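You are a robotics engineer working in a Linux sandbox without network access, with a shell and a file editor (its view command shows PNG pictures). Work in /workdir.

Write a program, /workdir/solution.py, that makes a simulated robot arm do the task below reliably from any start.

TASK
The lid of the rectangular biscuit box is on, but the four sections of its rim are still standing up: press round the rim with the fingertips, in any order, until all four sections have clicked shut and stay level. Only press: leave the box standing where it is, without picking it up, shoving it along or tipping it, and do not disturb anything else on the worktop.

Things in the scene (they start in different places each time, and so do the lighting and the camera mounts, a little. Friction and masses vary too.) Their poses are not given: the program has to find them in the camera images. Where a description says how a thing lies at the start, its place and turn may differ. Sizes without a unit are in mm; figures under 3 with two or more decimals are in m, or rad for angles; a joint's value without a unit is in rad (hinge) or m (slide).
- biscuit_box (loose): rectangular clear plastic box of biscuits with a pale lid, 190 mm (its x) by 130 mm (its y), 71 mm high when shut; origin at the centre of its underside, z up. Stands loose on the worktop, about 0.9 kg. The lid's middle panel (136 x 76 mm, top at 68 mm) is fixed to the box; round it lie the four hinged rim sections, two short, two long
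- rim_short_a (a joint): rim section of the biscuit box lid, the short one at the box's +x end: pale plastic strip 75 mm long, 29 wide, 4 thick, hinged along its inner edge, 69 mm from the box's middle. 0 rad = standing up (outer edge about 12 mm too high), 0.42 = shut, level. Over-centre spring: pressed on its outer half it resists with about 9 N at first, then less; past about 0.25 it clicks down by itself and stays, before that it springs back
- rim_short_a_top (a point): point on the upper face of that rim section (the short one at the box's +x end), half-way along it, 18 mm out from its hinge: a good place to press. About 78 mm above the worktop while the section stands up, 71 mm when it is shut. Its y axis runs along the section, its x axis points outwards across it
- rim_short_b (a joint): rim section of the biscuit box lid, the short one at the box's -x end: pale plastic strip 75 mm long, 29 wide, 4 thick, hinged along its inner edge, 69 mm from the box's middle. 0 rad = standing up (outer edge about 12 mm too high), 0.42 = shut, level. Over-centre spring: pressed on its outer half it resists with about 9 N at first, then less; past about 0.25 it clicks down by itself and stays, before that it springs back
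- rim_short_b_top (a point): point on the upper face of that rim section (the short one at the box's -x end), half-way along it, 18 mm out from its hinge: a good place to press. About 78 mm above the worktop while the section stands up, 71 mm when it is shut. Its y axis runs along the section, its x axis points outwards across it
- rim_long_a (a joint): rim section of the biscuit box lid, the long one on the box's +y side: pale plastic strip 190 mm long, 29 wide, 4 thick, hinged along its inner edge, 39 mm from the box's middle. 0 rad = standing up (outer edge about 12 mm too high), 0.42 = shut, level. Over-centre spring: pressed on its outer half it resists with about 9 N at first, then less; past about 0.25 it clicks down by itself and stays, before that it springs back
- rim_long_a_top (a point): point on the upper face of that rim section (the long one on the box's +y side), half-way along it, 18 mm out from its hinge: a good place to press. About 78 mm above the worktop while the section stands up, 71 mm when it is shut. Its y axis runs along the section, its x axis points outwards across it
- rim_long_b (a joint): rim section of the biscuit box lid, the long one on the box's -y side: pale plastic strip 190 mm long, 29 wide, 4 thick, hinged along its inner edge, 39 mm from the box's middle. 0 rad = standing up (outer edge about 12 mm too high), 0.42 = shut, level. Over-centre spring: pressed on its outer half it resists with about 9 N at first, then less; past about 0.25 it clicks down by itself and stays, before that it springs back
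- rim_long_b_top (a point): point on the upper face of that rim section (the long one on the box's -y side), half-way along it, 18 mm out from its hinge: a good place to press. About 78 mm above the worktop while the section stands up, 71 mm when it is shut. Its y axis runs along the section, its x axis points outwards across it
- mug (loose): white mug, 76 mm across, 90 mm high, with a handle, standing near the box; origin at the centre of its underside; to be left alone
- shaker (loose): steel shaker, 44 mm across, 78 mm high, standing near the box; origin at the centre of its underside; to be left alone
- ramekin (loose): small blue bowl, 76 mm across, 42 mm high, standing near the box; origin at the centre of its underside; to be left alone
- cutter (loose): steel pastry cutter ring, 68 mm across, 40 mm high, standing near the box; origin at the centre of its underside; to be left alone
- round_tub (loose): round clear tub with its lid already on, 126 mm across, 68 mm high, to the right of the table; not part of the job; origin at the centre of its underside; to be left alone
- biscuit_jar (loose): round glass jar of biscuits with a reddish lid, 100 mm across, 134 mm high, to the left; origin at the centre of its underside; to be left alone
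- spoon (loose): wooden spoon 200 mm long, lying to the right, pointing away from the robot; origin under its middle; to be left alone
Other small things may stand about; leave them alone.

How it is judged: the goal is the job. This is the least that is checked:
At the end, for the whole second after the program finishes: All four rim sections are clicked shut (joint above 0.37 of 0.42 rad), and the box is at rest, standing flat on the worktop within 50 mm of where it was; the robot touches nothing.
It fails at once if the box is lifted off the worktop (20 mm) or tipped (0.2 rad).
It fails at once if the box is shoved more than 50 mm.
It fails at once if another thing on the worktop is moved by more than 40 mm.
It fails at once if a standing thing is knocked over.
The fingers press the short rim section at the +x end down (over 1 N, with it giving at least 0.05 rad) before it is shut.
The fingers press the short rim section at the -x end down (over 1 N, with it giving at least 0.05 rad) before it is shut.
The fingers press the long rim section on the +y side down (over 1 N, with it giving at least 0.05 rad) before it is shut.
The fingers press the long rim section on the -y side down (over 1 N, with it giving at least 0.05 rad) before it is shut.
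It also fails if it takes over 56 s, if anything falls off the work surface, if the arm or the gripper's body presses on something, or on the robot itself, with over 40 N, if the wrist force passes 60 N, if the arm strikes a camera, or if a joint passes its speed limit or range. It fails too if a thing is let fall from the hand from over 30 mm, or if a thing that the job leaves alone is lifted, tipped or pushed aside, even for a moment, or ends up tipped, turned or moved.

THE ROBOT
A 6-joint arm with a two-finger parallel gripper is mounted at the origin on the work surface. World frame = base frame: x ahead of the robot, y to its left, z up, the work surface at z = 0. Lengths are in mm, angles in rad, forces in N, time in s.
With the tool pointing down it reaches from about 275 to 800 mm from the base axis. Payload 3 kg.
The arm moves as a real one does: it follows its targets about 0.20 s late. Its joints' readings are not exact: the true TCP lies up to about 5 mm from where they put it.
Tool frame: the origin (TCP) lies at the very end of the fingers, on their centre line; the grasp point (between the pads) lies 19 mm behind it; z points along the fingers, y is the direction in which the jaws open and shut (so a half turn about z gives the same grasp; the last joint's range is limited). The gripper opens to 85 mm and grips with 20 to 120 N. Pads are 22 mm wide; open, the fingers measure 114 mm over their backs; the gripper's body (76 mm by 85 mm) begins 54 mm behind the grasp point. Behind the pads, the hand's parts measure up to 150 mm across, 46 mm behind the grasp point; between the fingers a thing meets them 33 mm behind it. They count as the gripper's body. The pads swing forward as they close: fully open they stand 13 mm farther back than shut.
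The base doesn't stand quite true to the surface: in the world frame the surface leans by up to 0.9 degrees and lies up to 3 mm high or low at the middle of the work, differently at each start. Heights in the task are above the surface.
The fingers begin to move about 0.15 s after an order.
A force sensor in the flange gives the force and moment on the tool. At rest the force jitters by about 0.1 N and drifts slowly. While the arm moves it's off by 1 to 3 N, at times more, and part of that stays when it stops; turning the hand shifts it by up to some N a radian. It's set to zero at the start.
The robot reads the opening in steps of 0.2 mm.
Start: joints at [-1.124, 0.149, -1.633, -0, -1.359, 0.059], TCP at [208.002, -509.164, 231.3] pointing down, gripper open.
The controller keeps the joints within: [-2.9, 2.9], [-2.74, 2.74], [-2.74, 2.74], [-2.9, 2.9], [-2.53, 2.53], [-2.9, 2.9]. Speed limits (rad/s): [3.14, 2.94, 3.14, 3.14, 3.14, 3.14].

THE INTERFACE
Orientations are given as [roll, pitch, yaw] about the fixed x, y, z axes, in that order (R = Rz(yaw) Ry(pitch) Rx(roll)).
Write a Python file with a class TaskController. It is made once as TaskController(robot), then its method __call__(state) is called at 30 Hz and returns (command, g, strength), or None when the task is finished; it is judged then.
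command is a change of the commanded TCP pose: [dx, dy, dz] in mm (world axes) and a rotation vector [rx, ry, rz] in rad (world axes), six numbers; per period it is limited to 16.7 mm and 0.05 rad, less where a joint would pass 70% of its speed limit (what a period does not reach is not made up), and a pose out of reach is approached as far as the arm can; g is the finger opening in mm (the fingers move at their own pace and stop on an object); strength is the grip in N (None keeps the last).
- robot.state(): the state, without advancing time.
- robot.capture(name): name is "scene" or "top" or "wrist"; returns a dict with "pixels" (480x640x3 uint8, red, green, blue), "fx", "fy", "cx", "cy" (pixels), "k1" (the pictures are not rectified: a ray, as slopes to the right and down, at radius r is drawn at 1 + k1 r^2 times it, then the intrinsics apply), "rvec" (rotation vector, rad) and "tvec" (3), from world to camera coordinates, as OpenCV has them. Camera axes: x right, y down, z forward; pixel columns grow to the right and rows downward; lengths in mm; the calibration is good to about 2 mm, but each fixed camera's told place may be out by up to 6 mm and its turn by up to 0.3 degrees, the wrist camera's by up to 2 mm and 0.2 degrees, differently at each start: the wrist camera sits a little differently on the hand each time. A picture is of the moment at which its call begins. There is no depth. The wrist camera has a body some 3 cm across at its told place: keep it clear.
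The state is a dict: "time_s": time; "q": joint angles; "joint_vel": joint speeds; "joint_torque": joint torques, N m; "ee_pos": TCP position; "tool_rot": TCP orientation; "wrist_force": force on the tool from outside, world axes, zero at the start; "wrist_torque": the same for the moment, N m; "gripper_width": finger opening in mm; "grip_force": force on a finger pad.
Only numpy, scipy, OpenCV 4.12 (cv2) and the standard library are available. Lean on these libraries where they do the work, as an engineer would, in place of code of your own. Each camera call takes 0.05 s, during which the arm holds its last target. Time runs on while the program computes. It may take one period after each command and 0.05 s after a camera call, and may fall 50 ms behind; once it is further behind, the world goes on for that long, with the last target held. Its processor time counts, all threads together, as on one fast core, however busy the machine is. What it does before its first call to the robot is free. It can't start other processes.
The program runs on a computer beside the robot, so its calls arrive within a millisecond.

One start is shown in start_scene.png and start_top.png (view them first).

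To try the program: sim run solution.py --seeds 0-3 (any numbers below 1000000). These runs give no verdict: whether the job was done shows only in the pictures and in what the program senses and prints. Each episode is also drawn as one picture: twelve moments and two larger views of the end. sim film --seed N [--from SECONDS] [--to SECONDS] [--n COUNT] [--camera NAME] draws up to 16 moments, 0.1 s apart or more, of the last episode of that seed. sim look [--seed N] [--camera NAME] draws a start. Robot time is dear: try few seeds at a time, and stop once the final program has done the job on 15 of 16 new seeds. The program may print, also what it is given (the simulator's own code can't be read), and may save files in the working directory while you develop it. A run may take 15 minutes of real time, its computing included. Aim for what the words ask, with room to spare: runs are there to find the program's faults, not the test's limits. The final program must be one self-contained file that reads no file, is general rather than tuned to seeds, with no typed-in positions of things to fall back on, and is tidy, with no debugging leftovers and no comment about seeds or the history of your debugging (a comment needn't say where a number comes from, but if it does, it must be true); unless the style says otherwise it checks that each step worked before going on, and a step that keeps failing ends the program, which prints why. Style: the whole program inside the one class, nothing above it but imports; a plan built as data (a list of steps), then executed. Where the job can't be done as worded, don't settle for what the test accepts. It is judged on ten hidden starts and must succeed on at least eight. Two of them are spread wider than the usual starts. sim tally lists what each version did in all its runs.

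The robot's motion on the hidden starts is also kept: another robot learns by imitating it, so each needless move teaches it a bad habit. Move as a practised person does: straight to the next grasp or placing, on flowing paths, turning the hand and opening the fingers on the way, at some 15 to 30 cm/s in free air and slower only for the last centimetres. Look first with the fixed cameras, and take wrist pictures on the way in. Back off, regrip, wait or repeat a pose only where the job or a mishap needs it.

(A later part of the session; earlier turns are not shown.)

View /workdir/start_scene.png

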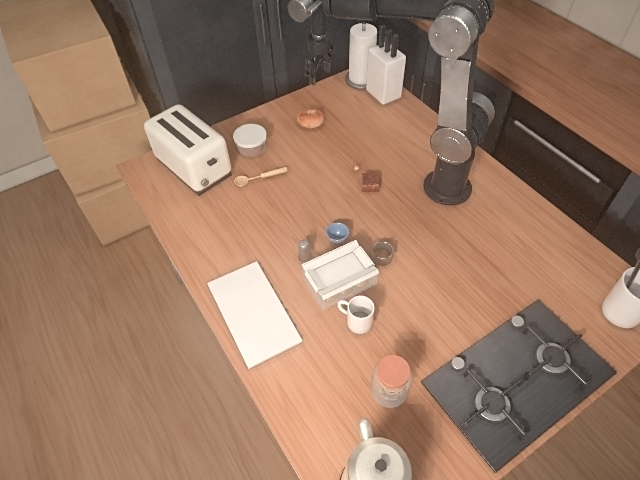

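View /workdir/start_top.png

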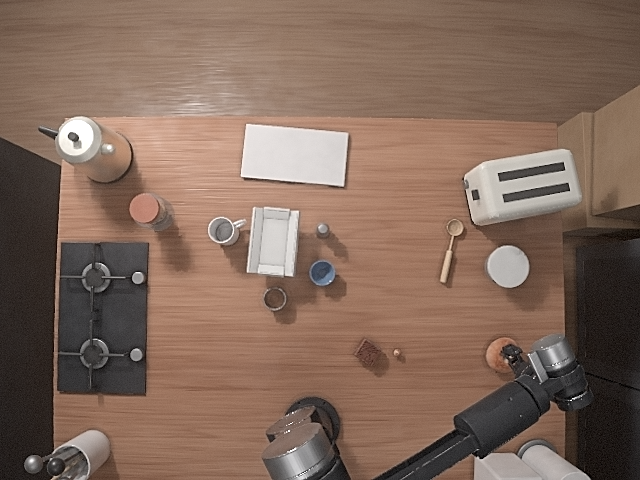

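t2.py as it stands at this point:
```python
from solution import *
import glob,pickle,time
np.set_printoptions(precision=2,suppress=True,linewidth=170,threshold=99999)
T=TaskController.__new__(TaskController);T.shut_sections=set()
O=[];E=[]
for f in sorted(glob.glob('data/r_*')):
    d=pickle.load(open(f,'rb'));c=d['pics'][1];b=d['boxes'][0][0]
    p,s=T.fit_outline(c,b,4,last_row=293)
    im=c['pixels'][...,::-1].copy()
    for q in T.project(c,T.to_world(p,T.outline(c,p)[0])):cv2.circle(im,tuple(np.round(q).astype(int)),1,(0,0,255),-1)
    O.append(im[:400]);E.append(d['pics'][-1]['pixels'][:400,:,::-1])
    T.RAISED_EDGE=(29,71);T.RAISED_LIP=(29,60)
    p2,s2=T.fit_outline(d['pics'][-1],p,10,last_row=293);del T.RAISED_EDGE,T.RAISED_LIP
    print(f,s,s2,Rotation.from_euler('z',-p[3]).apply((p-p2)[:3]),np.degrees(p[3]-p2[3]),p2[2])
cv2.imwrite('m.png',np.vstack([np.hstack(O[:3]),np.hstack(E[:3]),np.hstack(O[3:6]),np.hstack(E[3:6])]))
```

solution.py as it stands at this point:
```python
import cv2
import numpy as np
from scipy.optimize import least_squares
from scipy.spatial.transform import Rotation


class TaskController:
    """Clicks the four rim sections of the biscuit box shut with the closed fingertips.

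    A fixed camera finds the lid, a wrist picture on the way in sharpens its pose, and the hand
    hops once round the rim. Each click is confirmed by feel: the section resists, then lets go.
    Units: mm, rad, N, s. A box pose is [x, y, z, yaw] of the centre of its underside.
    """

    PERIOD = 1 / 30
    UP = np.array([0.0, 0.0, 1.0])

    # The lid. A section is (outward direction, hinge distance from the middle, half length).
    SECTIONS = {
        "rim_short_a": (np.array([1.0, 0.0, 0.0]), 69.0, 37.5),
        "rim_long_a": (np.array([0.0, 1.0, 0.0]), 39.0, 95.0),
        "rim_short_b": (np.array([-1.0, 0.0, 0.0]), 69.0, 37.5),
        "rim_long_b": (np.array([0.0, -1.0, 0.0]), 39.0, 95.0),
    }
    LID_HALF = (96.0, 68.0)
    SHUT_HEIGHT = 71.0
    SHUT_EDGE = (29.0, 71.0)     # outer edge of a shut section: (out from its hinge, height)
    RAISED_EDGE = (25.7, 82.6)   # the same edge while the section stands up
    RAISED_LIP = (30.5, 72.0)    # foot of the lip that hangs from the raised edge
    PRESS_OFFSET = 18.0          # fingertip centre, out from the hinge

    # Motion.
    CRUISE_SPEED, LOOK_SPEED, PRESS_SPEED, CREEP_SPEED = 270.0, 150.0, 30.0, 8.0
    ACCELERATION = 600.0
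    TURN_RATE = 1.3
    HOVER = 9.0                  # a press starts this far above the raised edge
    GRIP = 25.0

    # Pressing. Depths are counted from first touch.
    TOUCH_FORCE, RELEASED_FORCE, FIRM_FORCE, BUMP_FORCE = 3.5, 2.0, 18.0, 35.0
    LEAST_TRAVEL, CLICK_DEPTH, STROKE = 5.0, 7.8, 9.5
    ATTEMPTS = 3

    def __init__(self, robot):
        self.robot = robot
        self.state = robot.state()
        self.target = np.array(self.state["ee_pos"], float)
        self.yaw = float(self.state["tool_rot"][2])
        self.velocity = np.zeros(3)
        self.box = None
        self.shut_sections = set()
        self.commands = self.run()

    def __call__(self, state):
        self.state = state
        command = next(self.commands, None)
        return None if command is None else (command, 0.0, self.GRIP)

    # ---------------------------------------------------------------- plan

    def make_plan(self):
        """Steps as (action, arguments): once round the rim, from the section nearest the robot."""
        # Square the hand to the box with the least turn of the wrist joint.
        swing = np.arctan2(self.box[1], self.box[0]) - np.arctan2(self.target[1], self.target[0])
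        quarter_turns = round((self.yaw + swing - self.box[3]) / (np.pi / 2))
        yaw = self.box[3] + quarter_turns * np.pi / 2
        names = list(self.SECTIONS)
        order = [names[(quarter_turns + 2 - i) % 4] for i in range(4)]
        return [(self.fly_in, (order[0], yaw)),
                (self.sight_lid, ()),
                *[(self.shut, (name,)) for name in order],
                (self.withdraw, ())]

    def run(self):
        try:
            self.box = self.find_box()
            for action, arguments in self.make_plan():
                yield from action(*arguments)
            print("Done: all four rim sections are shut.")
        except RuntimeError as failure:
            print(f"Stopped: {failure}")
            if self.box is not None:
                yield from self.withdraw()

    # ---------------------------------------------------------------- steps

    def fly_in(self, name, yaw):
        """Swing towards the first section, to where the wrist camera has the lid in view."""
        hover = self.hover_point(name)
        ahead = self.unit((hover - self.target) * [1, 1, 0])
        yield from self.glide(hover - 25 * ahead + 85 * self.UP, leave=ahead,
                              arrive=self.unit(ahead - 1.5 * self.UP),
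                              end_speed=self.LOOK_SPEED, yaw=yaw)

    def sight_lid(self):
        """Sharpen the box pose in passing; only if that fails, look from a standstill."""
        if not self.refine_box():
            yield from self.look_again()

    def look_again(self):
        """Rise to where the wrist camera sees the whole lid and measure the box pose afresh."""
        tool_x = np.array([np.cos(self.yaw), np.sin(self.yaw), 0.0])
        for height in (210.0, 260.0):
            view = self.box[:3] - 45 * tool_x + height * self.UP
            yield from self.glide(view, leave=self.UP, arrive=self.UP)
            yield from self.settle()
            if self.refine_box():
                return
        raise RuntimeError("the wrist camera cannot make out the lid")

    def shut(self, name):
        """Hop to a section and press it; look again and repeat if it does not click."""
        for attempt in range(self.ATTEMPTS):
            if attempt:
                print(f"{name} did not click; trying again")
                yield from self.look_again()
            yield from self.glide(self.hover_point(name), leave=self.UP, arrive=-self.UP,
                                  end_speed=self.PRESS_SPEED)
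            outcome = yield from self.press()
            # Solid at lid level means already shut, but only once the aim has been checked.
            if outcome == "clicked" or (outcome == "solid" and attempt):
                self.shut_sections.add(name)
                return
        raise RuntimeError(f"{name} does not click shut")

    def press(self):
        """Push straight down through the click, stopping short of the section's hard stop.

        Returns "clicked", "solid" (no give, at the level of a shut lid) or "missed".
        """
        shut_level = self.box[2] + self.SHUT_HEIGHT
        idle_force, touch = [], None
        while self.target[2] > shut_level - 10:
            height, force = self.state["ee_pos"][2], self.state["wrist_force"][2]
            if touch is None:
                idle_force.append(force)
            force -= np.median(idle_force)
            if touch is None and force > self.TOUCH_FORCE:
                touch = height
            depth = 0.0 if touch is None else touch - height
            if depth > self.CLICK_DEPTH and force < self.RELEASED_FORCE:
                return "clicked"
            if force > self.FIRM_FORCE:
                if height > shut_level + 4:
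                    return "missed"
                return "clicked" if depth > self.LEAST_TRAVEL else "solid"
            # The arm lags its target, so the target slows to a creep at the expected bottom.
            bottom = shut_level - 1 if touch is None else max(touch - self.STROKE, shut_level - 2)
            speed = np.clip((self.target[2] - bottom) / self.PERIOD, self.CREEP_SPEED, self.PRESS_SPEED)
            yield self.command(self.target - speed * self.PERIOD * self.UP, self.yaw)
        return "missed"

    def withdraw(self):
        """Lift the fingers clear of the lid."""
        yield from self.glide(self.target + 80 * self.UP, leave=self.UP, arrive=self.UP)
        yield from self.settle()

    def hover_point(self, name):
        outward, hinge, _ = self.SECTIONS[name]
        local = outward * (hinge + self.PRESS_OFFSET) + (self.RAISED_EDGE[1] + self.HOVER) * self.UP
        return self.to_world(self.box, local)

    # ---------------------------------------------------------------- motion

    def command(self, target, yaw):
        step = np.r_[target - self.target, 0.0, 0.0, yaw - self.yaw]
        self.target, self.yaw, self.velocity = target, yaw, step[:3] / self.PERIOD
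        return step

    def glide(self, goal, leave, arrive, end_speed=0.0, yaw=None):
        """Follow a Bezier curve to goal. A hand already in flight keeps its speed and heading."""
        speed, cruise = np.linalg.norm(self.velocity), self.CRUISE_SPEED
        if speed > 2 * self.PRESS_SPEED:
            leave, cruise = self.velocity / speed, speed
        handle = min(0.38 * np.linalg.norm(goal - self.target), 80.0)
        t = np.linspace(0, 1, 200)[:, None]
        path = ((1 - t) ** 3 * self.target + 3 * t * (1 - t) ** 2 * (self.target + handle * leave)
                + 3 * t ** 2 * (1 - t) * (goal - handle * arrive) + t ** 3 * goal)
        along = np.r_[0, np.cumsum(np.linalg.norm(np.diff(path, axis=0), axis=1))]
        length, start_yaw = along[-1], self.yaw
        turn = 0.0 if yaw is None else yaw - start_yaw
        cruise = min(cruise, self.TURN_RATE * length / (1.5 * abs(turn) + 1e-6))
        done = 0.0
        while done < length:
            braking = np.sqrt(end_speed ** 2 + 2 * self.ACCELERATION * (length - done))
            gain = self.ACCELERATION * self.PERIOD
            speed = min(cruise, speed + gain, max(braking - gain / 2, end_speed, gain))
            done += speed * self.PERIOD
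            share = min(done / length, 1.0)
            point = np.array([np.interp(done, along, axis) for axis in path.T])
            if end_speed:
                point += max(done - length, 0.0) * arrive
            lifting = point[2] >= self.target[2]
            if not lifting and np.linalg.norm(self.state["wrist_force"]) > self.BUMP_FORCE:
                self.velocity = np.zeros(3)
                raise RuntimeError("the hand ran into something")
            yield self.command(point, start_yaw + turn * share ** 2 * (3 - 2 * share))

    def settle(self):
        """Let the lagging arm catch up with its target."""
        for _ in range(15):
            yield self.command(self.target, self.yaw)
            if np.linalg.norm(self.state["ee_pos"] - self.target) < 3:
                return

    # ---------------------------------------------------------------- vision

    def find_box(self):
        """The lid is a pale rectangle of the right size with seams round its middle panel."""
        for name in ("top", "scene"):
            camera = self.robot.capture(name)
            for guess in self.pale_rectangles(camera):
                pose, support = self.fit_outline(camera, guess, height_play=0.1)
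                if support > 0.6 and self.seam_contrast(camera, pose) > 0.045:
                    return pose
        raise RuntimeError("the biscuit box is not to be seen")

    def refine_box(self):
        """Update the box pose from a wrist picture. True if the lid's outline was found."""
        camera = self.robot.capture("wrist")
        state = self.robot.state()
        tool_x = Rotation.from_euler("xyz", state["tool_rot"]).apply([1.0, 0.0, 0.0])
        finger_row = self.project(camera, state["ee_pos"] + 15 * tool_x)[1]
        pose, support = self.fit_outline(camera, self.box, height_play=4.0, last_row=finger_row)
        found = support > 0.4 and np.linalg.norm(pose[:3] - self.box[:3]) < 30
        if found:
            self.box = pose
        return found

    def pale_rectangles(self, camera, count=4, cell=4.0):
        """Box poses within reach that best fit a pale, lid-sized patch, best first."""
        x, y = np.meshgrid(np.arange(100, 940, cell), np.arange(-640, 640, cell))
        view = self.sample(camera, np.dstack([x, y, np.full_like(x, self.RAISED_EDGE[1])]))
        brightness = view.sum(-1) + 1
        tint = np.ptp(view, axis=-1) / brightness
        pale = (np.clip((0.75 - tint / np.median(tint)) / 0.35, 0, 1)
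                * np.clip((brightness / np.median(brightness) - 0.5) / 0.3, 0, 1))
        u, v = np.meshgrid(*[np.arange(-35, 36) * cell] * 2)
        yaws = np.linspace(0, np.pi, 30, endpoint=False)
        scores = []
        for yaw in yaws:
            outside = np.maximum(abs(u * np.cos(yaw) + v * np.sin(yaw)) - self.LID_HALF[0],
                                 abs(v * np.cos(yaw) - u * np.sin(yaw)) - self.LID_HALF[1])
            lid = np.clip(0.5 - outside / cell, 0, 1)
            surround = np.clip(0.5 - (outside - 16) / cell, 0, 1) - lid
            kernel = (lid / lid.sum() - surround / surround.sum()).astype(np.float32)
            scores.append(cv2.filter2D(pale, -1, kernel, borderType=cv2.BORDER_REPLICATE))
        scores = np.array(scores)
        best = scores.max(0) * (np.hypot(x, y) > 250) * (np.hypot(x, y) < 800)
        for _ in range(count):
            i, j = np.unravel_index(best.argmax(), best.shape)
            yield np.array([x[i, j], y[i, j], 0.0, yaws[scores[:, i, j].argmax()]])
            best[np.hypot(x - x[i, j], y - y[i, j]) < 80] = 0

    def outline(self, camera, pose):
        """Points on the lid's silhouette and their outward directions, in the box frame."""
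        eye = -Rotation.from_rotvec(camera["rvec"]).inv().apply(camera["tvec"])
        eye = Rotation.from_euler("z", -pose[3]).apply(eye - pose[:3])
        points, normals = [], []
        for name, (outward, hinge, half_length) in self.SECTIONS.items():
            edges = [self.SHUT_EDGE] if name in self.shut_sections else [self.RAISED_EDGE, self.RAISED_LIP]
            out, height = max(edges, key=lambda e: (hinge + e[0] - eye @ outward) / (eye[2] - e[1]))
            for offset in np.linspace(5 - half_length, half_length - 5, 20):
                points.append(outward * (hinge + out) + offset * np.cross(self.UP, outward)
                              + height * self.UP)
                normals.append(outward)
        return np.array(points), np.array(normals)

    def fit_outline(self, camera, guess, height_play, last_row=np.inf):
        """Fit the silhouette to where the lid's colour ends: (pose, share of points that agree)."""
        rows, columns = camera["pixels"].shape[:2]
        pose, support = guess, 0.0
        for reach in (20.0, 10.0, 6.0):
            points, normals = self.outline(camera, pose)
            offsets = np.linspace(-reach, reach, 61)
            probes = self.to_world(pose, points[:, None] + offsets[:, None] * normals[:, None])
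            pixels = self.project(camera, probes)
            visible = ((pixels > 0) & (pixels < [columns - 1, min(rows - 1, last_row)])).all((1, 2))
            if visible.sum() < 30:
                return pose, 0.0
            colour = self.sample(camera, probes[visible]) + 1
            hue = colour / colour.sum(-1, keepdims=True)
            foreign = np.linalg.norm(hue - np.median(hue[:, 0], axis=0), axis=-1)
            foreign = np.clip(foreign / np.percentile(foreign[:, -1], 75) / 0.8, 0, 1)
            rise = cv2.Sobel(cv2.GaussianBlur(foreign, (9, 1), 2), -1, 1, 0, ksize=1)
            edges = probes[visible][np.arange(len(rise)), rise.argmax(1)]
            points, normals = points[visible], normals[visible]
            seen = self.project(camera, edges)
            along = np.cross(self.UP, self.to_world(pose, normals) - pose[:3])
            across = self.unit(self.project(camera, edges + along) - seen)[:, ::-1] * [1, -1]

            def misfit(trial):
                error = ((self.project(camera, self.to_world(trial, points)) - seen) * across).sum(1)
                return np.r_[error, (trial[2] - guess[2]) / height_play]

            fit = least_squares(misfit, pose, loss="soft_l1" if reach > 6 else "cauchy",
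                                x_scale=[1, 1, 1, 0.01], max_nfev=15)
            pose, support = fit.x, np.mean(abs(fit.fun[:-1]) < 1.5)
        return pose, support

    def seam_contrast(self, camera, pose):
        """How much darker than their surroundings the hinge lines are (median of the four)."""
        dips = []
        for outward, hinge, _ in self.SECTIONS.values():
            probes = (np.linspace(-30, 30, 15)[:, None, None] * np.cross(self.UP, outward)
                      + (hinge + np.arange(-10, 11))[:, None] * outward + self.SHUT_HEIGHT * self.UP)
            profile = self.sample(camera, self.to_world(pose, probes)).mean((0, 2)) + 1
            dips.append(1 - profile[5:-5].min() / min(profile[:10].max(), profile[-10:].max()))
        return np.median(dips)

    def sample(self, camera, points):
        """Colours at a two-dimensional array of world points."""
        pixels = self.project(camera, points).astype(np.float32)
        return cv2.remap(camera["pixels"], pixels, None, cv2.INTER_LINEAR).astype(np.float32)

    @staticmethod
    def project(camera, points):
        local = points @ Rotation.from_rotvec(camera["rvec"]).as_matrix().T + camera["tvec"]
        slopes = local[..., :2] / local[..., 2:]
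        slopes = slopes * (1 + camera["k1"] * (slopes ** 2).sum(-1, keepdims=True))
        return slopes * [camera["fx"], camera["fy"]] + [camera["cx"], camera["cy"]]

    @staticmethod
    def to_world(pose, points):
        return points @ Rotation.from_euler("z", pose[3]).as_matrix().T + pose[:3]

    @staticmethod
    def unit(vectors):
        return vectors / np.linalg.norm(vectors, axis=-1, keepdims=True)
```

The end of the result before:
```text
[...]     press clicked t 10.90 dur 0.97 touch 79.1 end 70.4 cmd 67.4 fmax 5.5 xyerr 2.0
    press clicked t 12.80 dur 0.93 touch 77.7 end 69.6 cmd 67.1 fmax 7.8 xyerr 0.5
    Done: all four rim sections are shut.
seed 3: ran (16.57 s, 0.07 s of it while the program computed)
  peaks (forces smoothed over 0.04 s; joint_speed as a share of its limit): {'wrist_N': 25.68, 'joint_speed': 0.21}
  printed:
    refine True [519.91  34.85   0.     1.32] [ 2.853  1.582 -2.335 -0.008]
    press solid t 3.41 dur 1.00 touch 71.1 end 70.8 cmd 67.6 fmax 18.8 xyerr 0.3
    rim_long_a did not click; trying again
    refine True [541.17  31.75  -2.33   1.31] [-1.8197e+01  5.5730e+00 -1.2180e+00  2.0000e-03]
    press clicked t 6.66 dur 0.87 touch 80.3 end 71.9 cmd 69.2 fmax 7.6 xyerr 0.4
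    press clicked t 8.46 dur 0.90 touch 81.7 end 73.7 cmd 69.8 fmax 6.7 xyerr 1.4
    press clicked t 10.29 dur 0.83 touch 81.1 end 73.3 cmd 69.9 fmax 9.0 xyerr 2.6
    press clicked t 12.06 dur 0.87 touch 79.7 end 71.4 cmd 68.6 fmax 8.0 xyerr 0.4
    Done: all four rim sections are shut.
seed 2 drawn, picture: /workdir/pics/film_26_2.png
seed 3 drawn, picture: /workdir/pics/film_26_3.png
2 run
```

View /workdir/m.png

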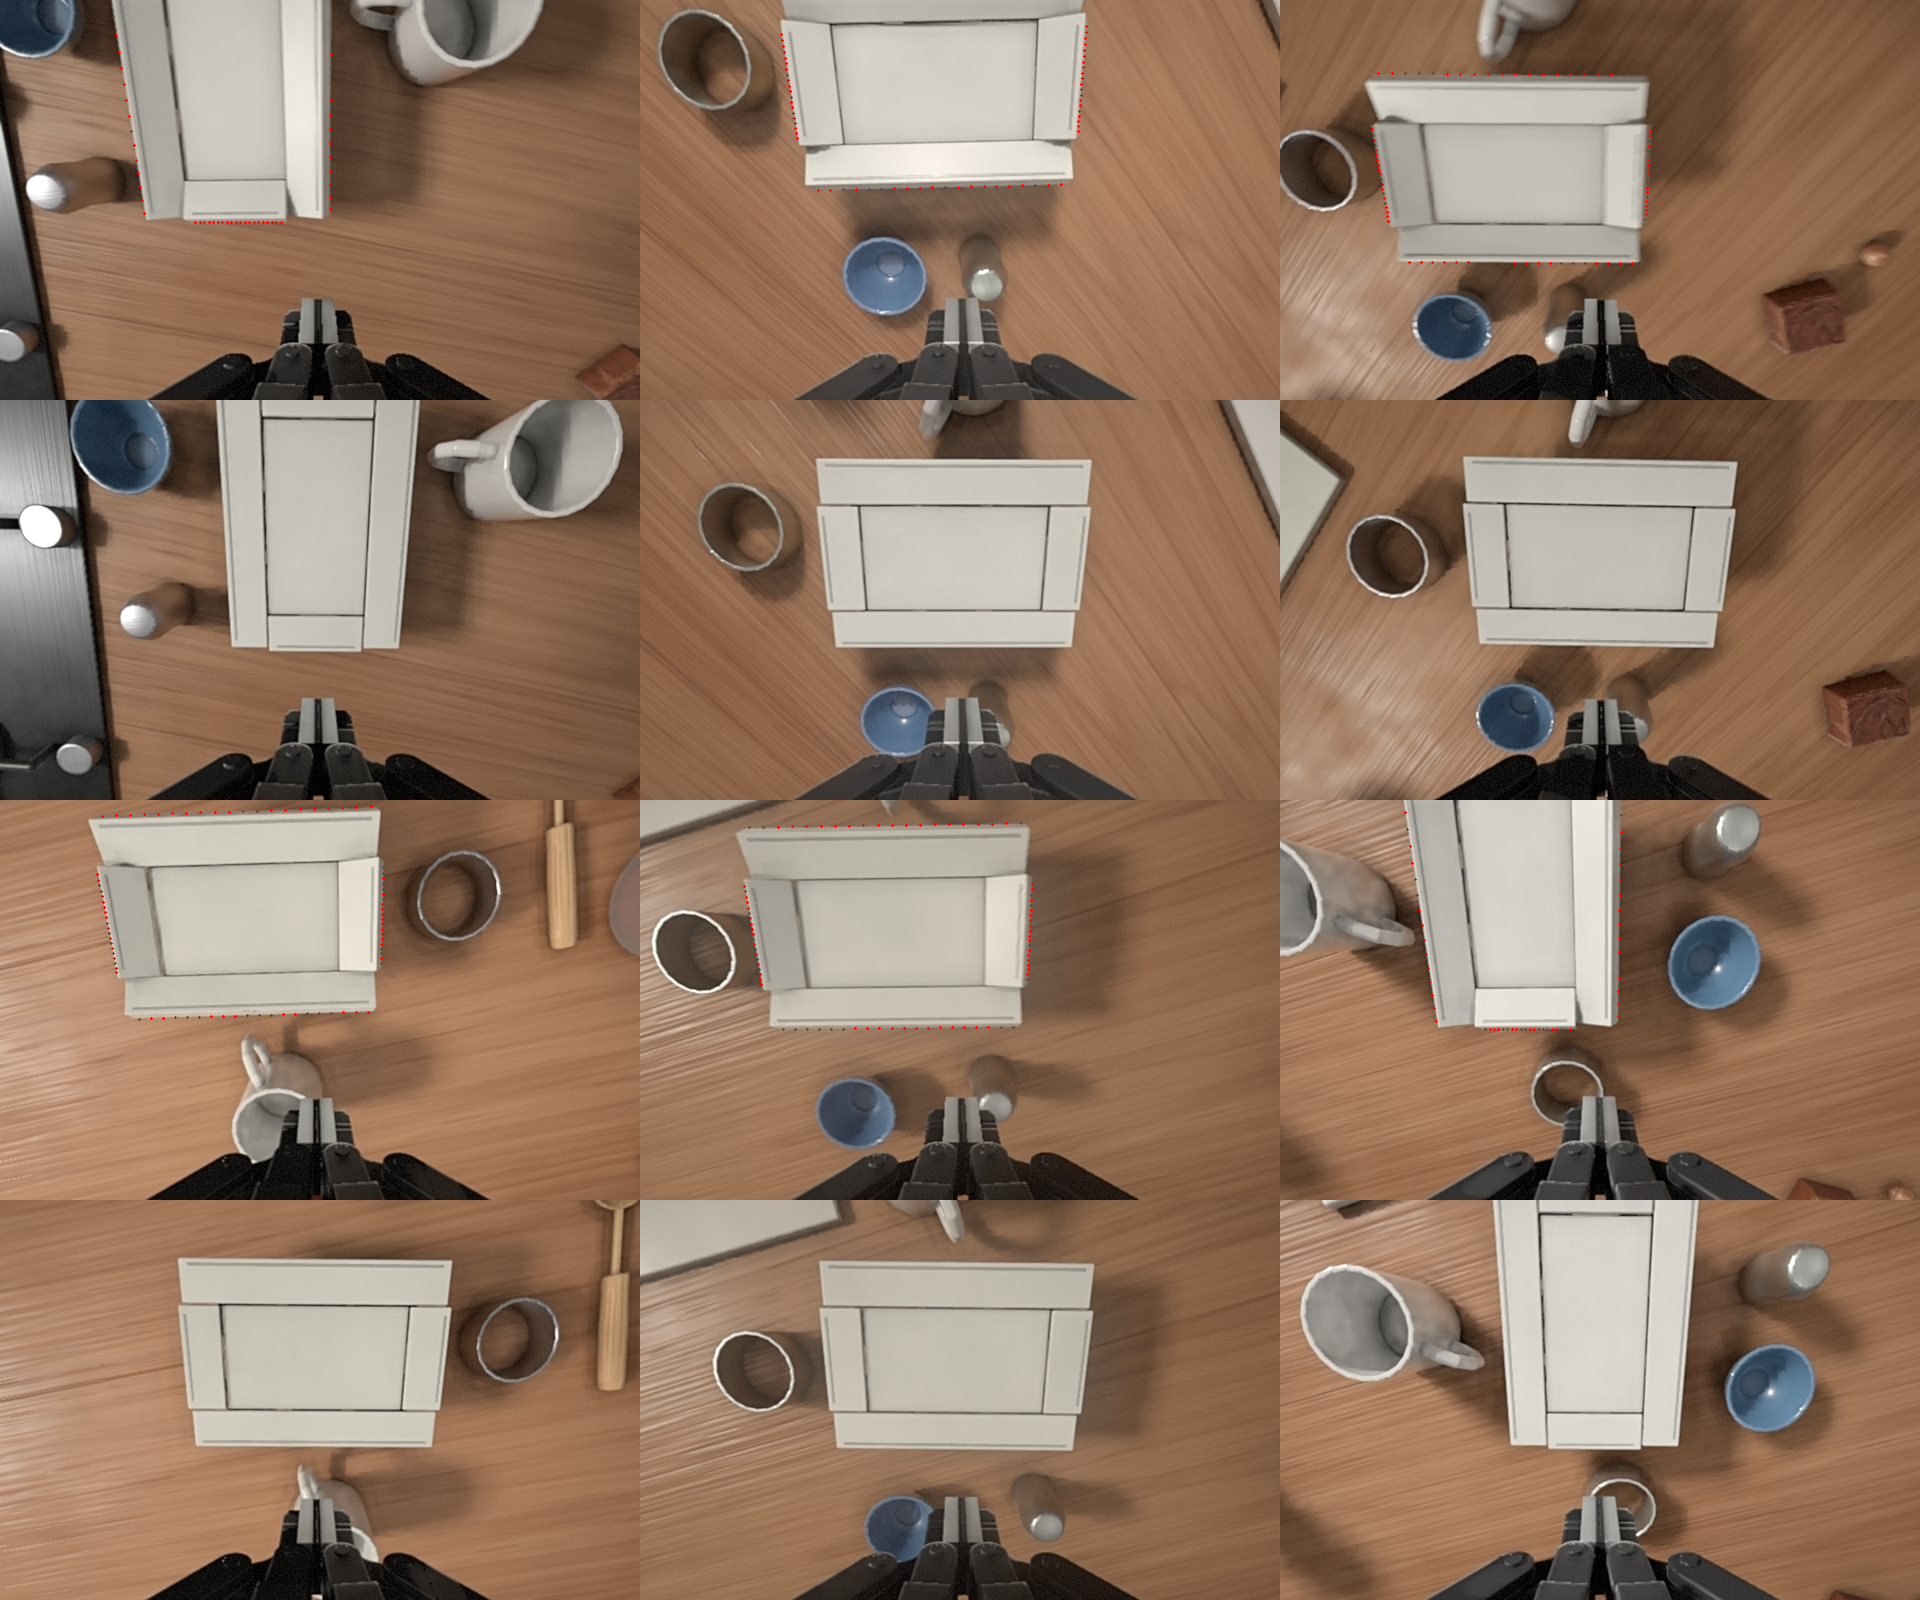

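```bash
cd /workdir; cat > t3.py <<'E'
from solution import *
import glob,pickle
T=TaskController.__new__(TaskController);T.shut_sections=set()
r=np.random.default_rng(0)
for f in sorted(glob.glob('data/r_*')+glob.glob('old/r_*')):
    d=pickle.load(open(f,'rb'));c=d['pics'][1];p0=d['boxes'][0][1];E=[]
    for k in range(30):
        a=r.uniform(0,6.3);g=p0+[15*np.cos(a),15*np.sin(a),r.uniform(-7,7),r.uniform(-.025,.025)]
        p,s=T.fit_outline(c,g,4,last_row=290);E.append([np.linalg.norm((p-p0)[:2]),abs(p-p0)[2],s])
    E=np.array(E);print(f,E.max(0)[:2].round(1),E[:,2].min().round(2),'bad accepted',((E[:,0]>3)&(E[:,2]>.4)).sum(),'top seam %.3f'%T.seam_contrast(d['pics'][0],d['boxes'][0][0]))
E
python3 t3.py; awk 'length>105{print FILENAME":"FNR": "length}' solution.py
```

```text
data/r_433_280.pkl [0.1 0.2] 1.0 bad accepted 0 top seam 0.118
data/r_530_194.pkl [0.1 0.1] 1.0 bad accepted 0 top seam 0.119
data/r_533_-109.pkl [0.1 0.2] 0.84 bad accepted 0 top seam 0.085
data/r_542_-183.pkl [0.1 0.1] 0.94 bad accepted 0 top seam 0.128
data/r_610_-60.pkl [0.  0.1] 1.0 bad accepted 0 top seam 0.097
data/r_629_34.pkl [0.1 0.1] 0.94 bad accepted 0 top seam 0.094
old/r_503_169.pkl [0.  0.1] 1.0 bad accepted 0 top seam 0.126
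old/r_509_153.pkl [0.1 0.1] 1.0 bad accepted 0 top seam 0.086
old/r_523_36.pkl [0.1 0.1] 0.96 bad accepted 0 top seam 0.101
old/r_531_-101.pkl [0.1 0.2] 1.0 bad accepted 0 top seam 0.107
old/r_599_77.pkl [0.1 0.2] 0.83 bad accepted 0 top seam 0.092
old/r_644_-15.pkl [0.  0.1] 1.0 bad accepted 0 top seam 0.094
solution.py:261: 107
```

```bash
cd /workdir; python3 - <<'E'
s=open('solution.py').read()
s=s.replace('''            edges = [self.SHUT_EDGE] if name in self.shut_sections else [self.RAISED_EDGE, self.RAISED_LIP]
''','''            standing = name not in self.shut_sections
            edges = [self.RAISED_EDGE, self.RAISED_LIP] if standing else [self.SHUT_EDGE]
            # Of these edges, the one that looks farthest out from the camera forms the silhouette.
''')
open('solution.py','w').write(s)
E
sim run solution.py --seeds 100-107
```

```text
seed 100: ran (13.24 s, 0.11 s of it while the program computed)
  peaks (forces smoothed over 0.04 s; joint_speed as a share of its limit): {'wrist_N': 7.92, 'joint_speed': 0.24}
  printed:
    Done: all four rim sections are shut.
seed 101: ran (11.72 s, 0.09 s of it while the program computed)
  peaks (forces smoothed over 0.04 s; joint_speed as a share of its limit): {'wrist_N': 8.08, 'joint_speed': 0.22}
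  printed:
    Done: all four rim sections are shut.
seed 102: ran (11.35 s, 0.08 s of it while the program computed)
  peaks (forces smoothed over 0.04 s; joint_speed as a share of its limit): {'wrist_N': 7.58, 'joint_speed': 0.21}
  printed:
    Done: all four rim sections are shut.
seed 103: ran (11.23 s, 0.1 s of it while the program computed)
  peaks (forces smoothed over 0.04 s; joint_speed as a share of its limit): {'wrist_N': 8.22, 'joint_speed': 0.18}
  printed:
    Done: all four rim sections are shut.
seed 104: ran (11.83 s, 0.07 s of it while the program computed)
  peaks (forces smoothed over 0.04 s; joint_speed as a share of its limit): {'wrist_N': 8.83, 'joint_speed': 0.23}
  printed:
    Done: all four rim sections are shut.
seed 105: ran (12.34 s, 0.07 s of it while the program computed)
  peaks (forces smoothed over 0.04 s; joint_speed as a share of its limit): {'wrist_N': 11.94, 'joint_speed': 0.23}
  printed:
    Done: all four rim sections are shut.
seed 106: ran (11.52 s, 0.08 s of it while the program computed)
  peaks (forces smoothed over 0.04 s; joint_speed as a share of its limit): {'wrist_N': 7.27, 'joint_speed': 0.22}
  printed:
    Done: all four rim sections are shut.
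seed 107: ran (11.48 s, 0.08 s of it while the program computed)
  peaks (forces smoothed over 0.04 s; joint_speed as a share of its limit): {'wrist_N': 11.32, 'joint_speed': 0.22}
  printed:
    Done: all four rim sections are shut.
seed 100 drawn, picture: /workdir/pics/film_34_100.png
seed 101 drawn, picture: /workdir/pics/film_34_101.png
seed 102 drawn, picture: /workdir/pics/film_34_102.png
seed 103 drawn, picture: /workdir/pics/film_34_103.png
seed 104 drawn, picture: /workdir/pics/film_34_104.png
seed 105 drawn, picture: /workdir/pics/film_34_105.png
seed 106 drawn, picture: /workdir/pics/film_34_106.png
seed 107 drawn, picture: /workdir/pics/film_34_107.png
8 run
```

```bash
cd /workdir; sim run solution.py --seeds 108-115 | grep -v drawn; python3 - <<'E'
import cv2,glob,numpy as np
for k,n in((100,'m'),(108,'m2')):
    I=[cv2.imread(glob.glob(f'pics/film_*_{s}.png')[0])[675:] for s in range(k,k+8)]
    cv2.imwrite(n+'.png',cv2.resize(np.vstack([np.hstack(I[i:i+2]) for i in range(0,8,2)]),None,fx=.83,fy=.83,interpolation=cv2.INTER_AREA))
E
sim film --seed 105 --from 3 --to 11.3 --n 16 --camera wrist; sim tally
```

View /workdir/m.png

View /workdir/m2.png

```text
seed 108: ran (11.81 s, 0.07 s of it while the program computed)
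  peaks (forces smoothed over 0.04 s; joint_speed as a share of its limit): {'wrist_N': 7.67, 'joint_speed': 0.21}
  printed:
    Done: all four rim sections are shut.
seed 109: ran (12.19 s, 0.09 s of it while the program computed)
  peaks (forces smoothed over 0.04 s; joint_speed as a share of its limit): {'wrist_N': 7.76, 'joint_speed': 0.24}
  printed:
    Done: all four rim sections are shut.
seed 110: ran (11.73 s, 0.07 s of it while the program computed)
  peaks (forces smoothed over 0.04 s; joint_speed as a share of its limit): {'wrist_N': 7.25, 'joint_speed': 0.23}
  printed:
    Done: all four rim sections are shut.
seed 111: ran (13.42 s, 0.08 s of it while the program computed)
  peaks (forces smoothed over 0.04 s; joint_speed as a share of its limit): {'wrist_N': 10.68, 'joint_speed': 0.22}
  printed:
    Done: all four rim sections are shut.
seed 112: ran (14.43 s, 0.07 s of it while the program computed)
  peaks (forces smoothed over 0.04 s; joint_speed as a share of its limit): {'wrist_N': 8.11, 'joint_speed': 0.26}
  printed:
    Done: all four rim sections are shut.
seed 113: ran (11.51 s, 0.07 s of it while the program computed)
  peaks (forces smoothed over 0.04 s; joint_speed as a share of its limit): {'wrist_N': 13.53, 'joint_speed': 0.27}
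  printed:
    Done: all four rim sections are shut.
seed 114: ran (11.19 s, 0.06 s of it while the program computed)
  peaks (forces smoothed over 0.04 s; joint_speed as a share of its limit): {'wrist_N': 11.15, 'joint_speed': 0.27}
  printed:
    Done: all four rim sections are shut.
seed 115: ran (11.31 s, 0.07 s of it while the program computed)
  peaks (forces smoothed over 0.04 s; joint_speed as a share of its limit): {'wrist_N': 7.29, 'joint_speed': 0.19}
  printed:
    Done: all four rim sections are shut.
8 run
picture: /workdir/pics/part_0_105.png
version 1, grab.py: 10 runs, on seeds 0-9; peak wrist force 0 N, highest fall 0 mm, largest shift of a thing to be left alone 0 mm
version 2, exp1.py: 2 runs, on seeds 0-1; peak wrist force 44 N, highest fall 0 mm, largest shift of a thing to be left alone 3 mm
version 3, dev.py: 6 runs, on seeds 2-7; peak wrist force 13 N, highest fall 0 mm, largest shift of a thing to be left alone 4 mm
version 4, dev.py: 6 runs, on seeds 8-13; peak wrist force 14 N, highest fall 0 mm, largest shift of a thing to be left alone 2 mm
version 5, fault.py: 2 runs, on seeds 2-3; peak wrist force 26 N, highest fall 0 mm, largest shift of a thing to be left alone 2 mm
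version 6, solution.py as it stands: 16 runs, on seeds 100-115; peak wrist force 14 N, highest fall 0 mm, largest shift of a thing to be left alone 4 mm
```

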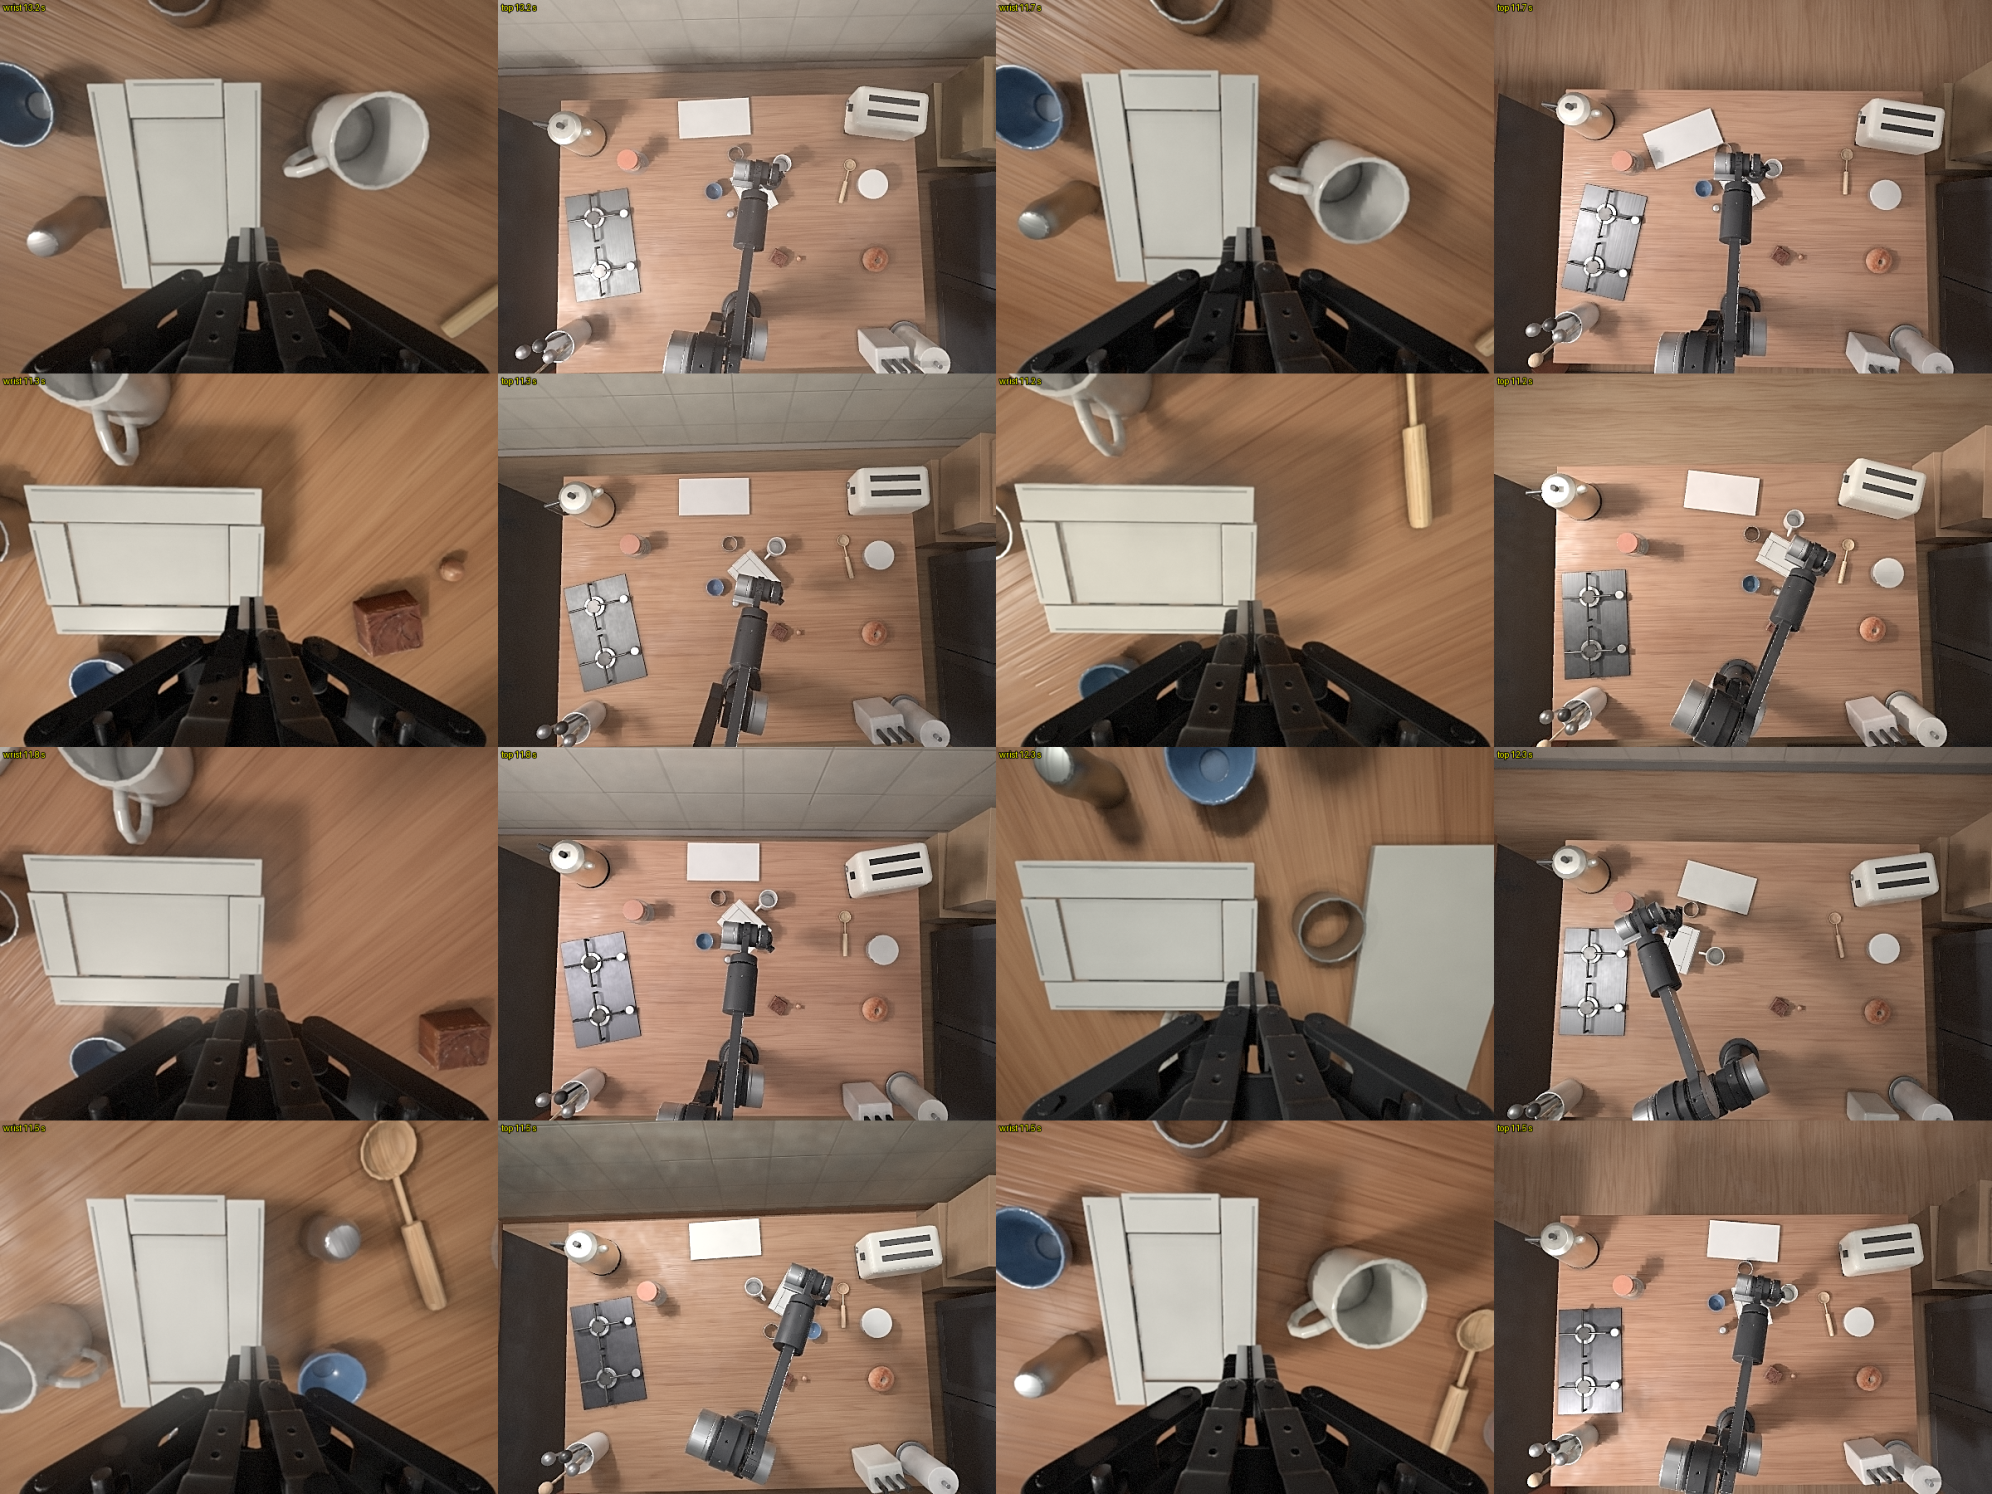

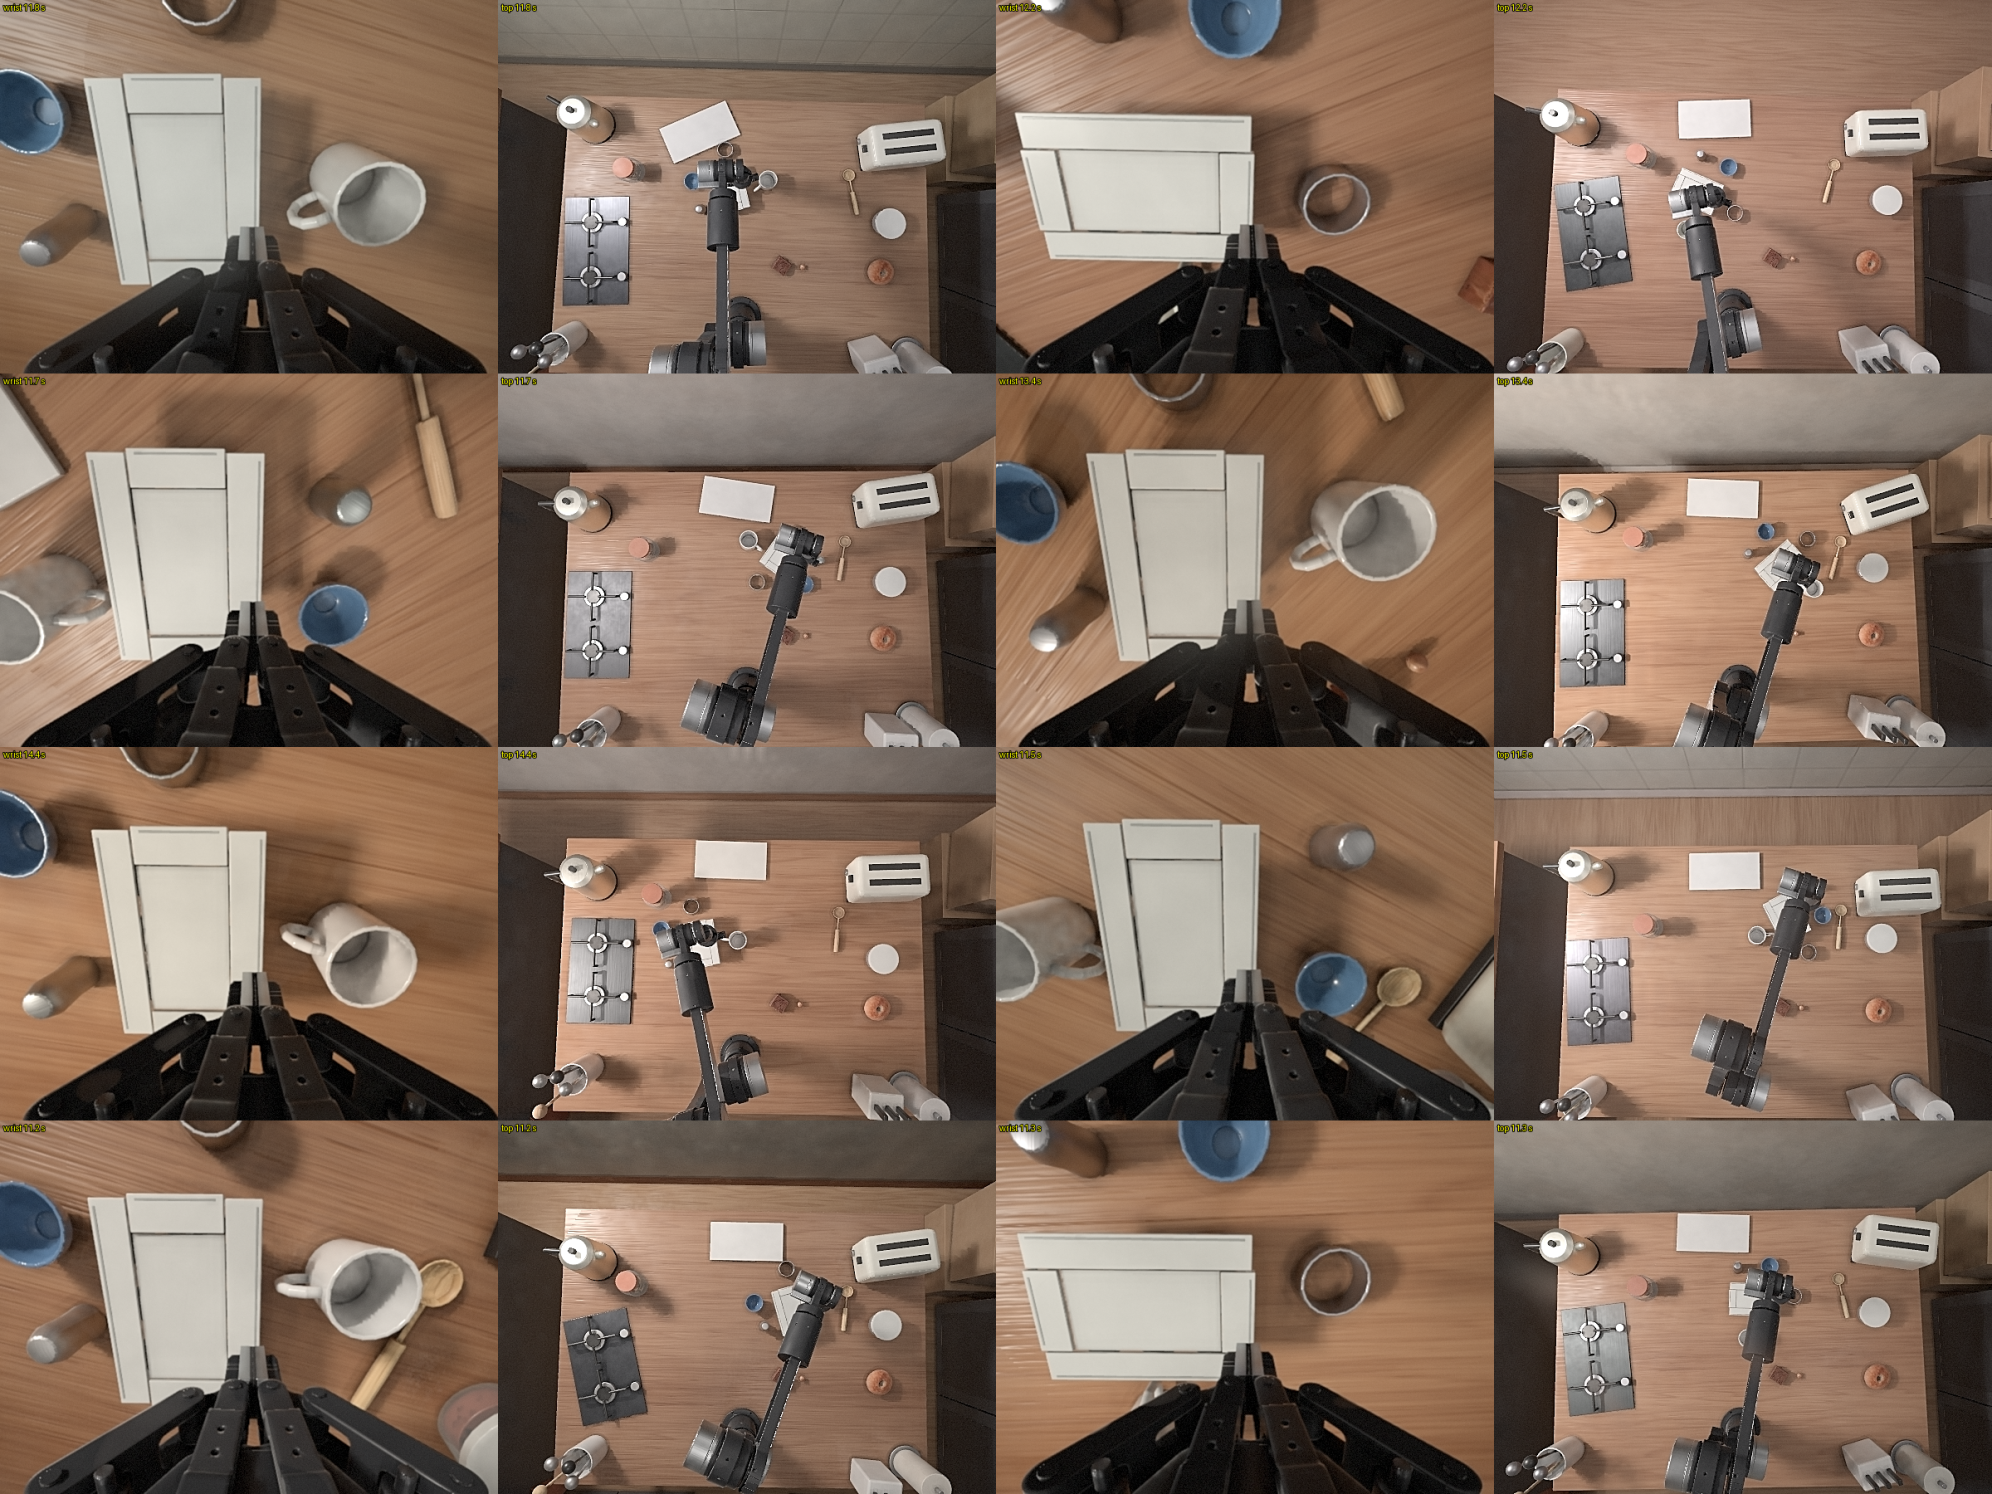

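```bash
cd /workdir; cat > idle.py <<'E'
import pickle
class TaskController:
    def __init__(s,r): s.r=r;s.a={n:r.capture(n) for n in('top','scene')}
    def __call__(s,st):
        if st['time_s']<12: return [0]*6,85,None
        b={n:s.r.capture(n) for n in('top','scene')}
        pickle.dump((s.a,b),open('/workdir/data/i_%.0f.pkl'%abs(s.a['top']['tvec'][0]*100),'wb'))
E
sim run idle.py --seeds 2-7 >/dev/null; sim tally | tail -1
mv data/r_* old; cat solution.py tail.py > dev.py; sim run dev.py --seeds 111-112 | grep -v press;  sim run dev.py --seeds 100 | grep -v press; sed -i 's/^cv2.imwrite.*/cv2.imwrite("m.png",np.hstack(O))/' t2.py; python3 t2.py
```

View /workdir/m.png

```text
version 7, idle.py: 6 runs, on seeds 2-7; peak wrist force 0 N, highest fall 0 mm, largest shift of a thing to be left alone 0 mm
seed 111: ran (14.87 s, 0.08 s of it while the program computed)
  peaks (forces smoothed over 0.04 s; joint_speed as a share of its limit): {'wrist_N': 10.68, 'joint_speed': 0.22}
  printed:
    refine False [ 5.1449e+02 -1.9691e+02  1.0000e-02  2.2800e+00] [0. 0. 0. 0.]
    refine False [ 5.1449e+02 -1.9691e+02  1.0000e-02  2.2800e+00] [0. 0. 0. 0.]
    refine True [ 5.1449e+02 -1.9691e+02  1.0000e-02  2.2800e+00] [1.989 3.932 2.29  0.007]
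    Done: all four rim sections are shut.
seed 112: ran (15.92 s, 0.07 s of it while the program computed)
  peaks (forces smoothed over 0.04 s; joint_speed as a share of its limit): {'wrist_N': 8.11, 'joint_speed': 0.26}
  printed:
    refine True [4.7419e+02 1.7724e+02 0.0000e+00 1.8000e-01] [ 4.404e+00 -6.120e+00  1.783e+00 -4.000e-03]
    Done: all four rim sections are shut.
seed 111 drawn, picture: /workdir/pics/film_50_111.png
seed 112 drawn, picture: /workdir/pics/film_50_112.png
2 run
seed 100: ran (14.72 s, 0.11 s of it while the program computed)
  peaks (forces smoothed over 0.04 s; joint_speed as a share of its limit): {'wrist_N': 7.92, 'joint_speed': 0.24}
  printed:
    refine True [ 5.1251e+02 -7.5320e+01  1.0000e-02  4.3000e-01] [5.955 6.39  4.674 0.007]
    Done: all four rim sections are shut.
seed 100 drawn, picture: /workdir/pics/film_51_100.png
1 run
data/r_479_171.pkl 0.9583333333333334 1.0 [4.02 0.12 6.1 ] 0.2832607658645963 -4.313011402488434
data/r_516_-193.pkl 0.9833333333333333 1.0 [-1.73  0.05  1.27] 0.7991129720707658 2.035694300332368
data/r_518_-69.pkl 1.0 1.0 [ 3.43 -1.43  5.07] -0.07132080967882935 -0.3881122344523264
```

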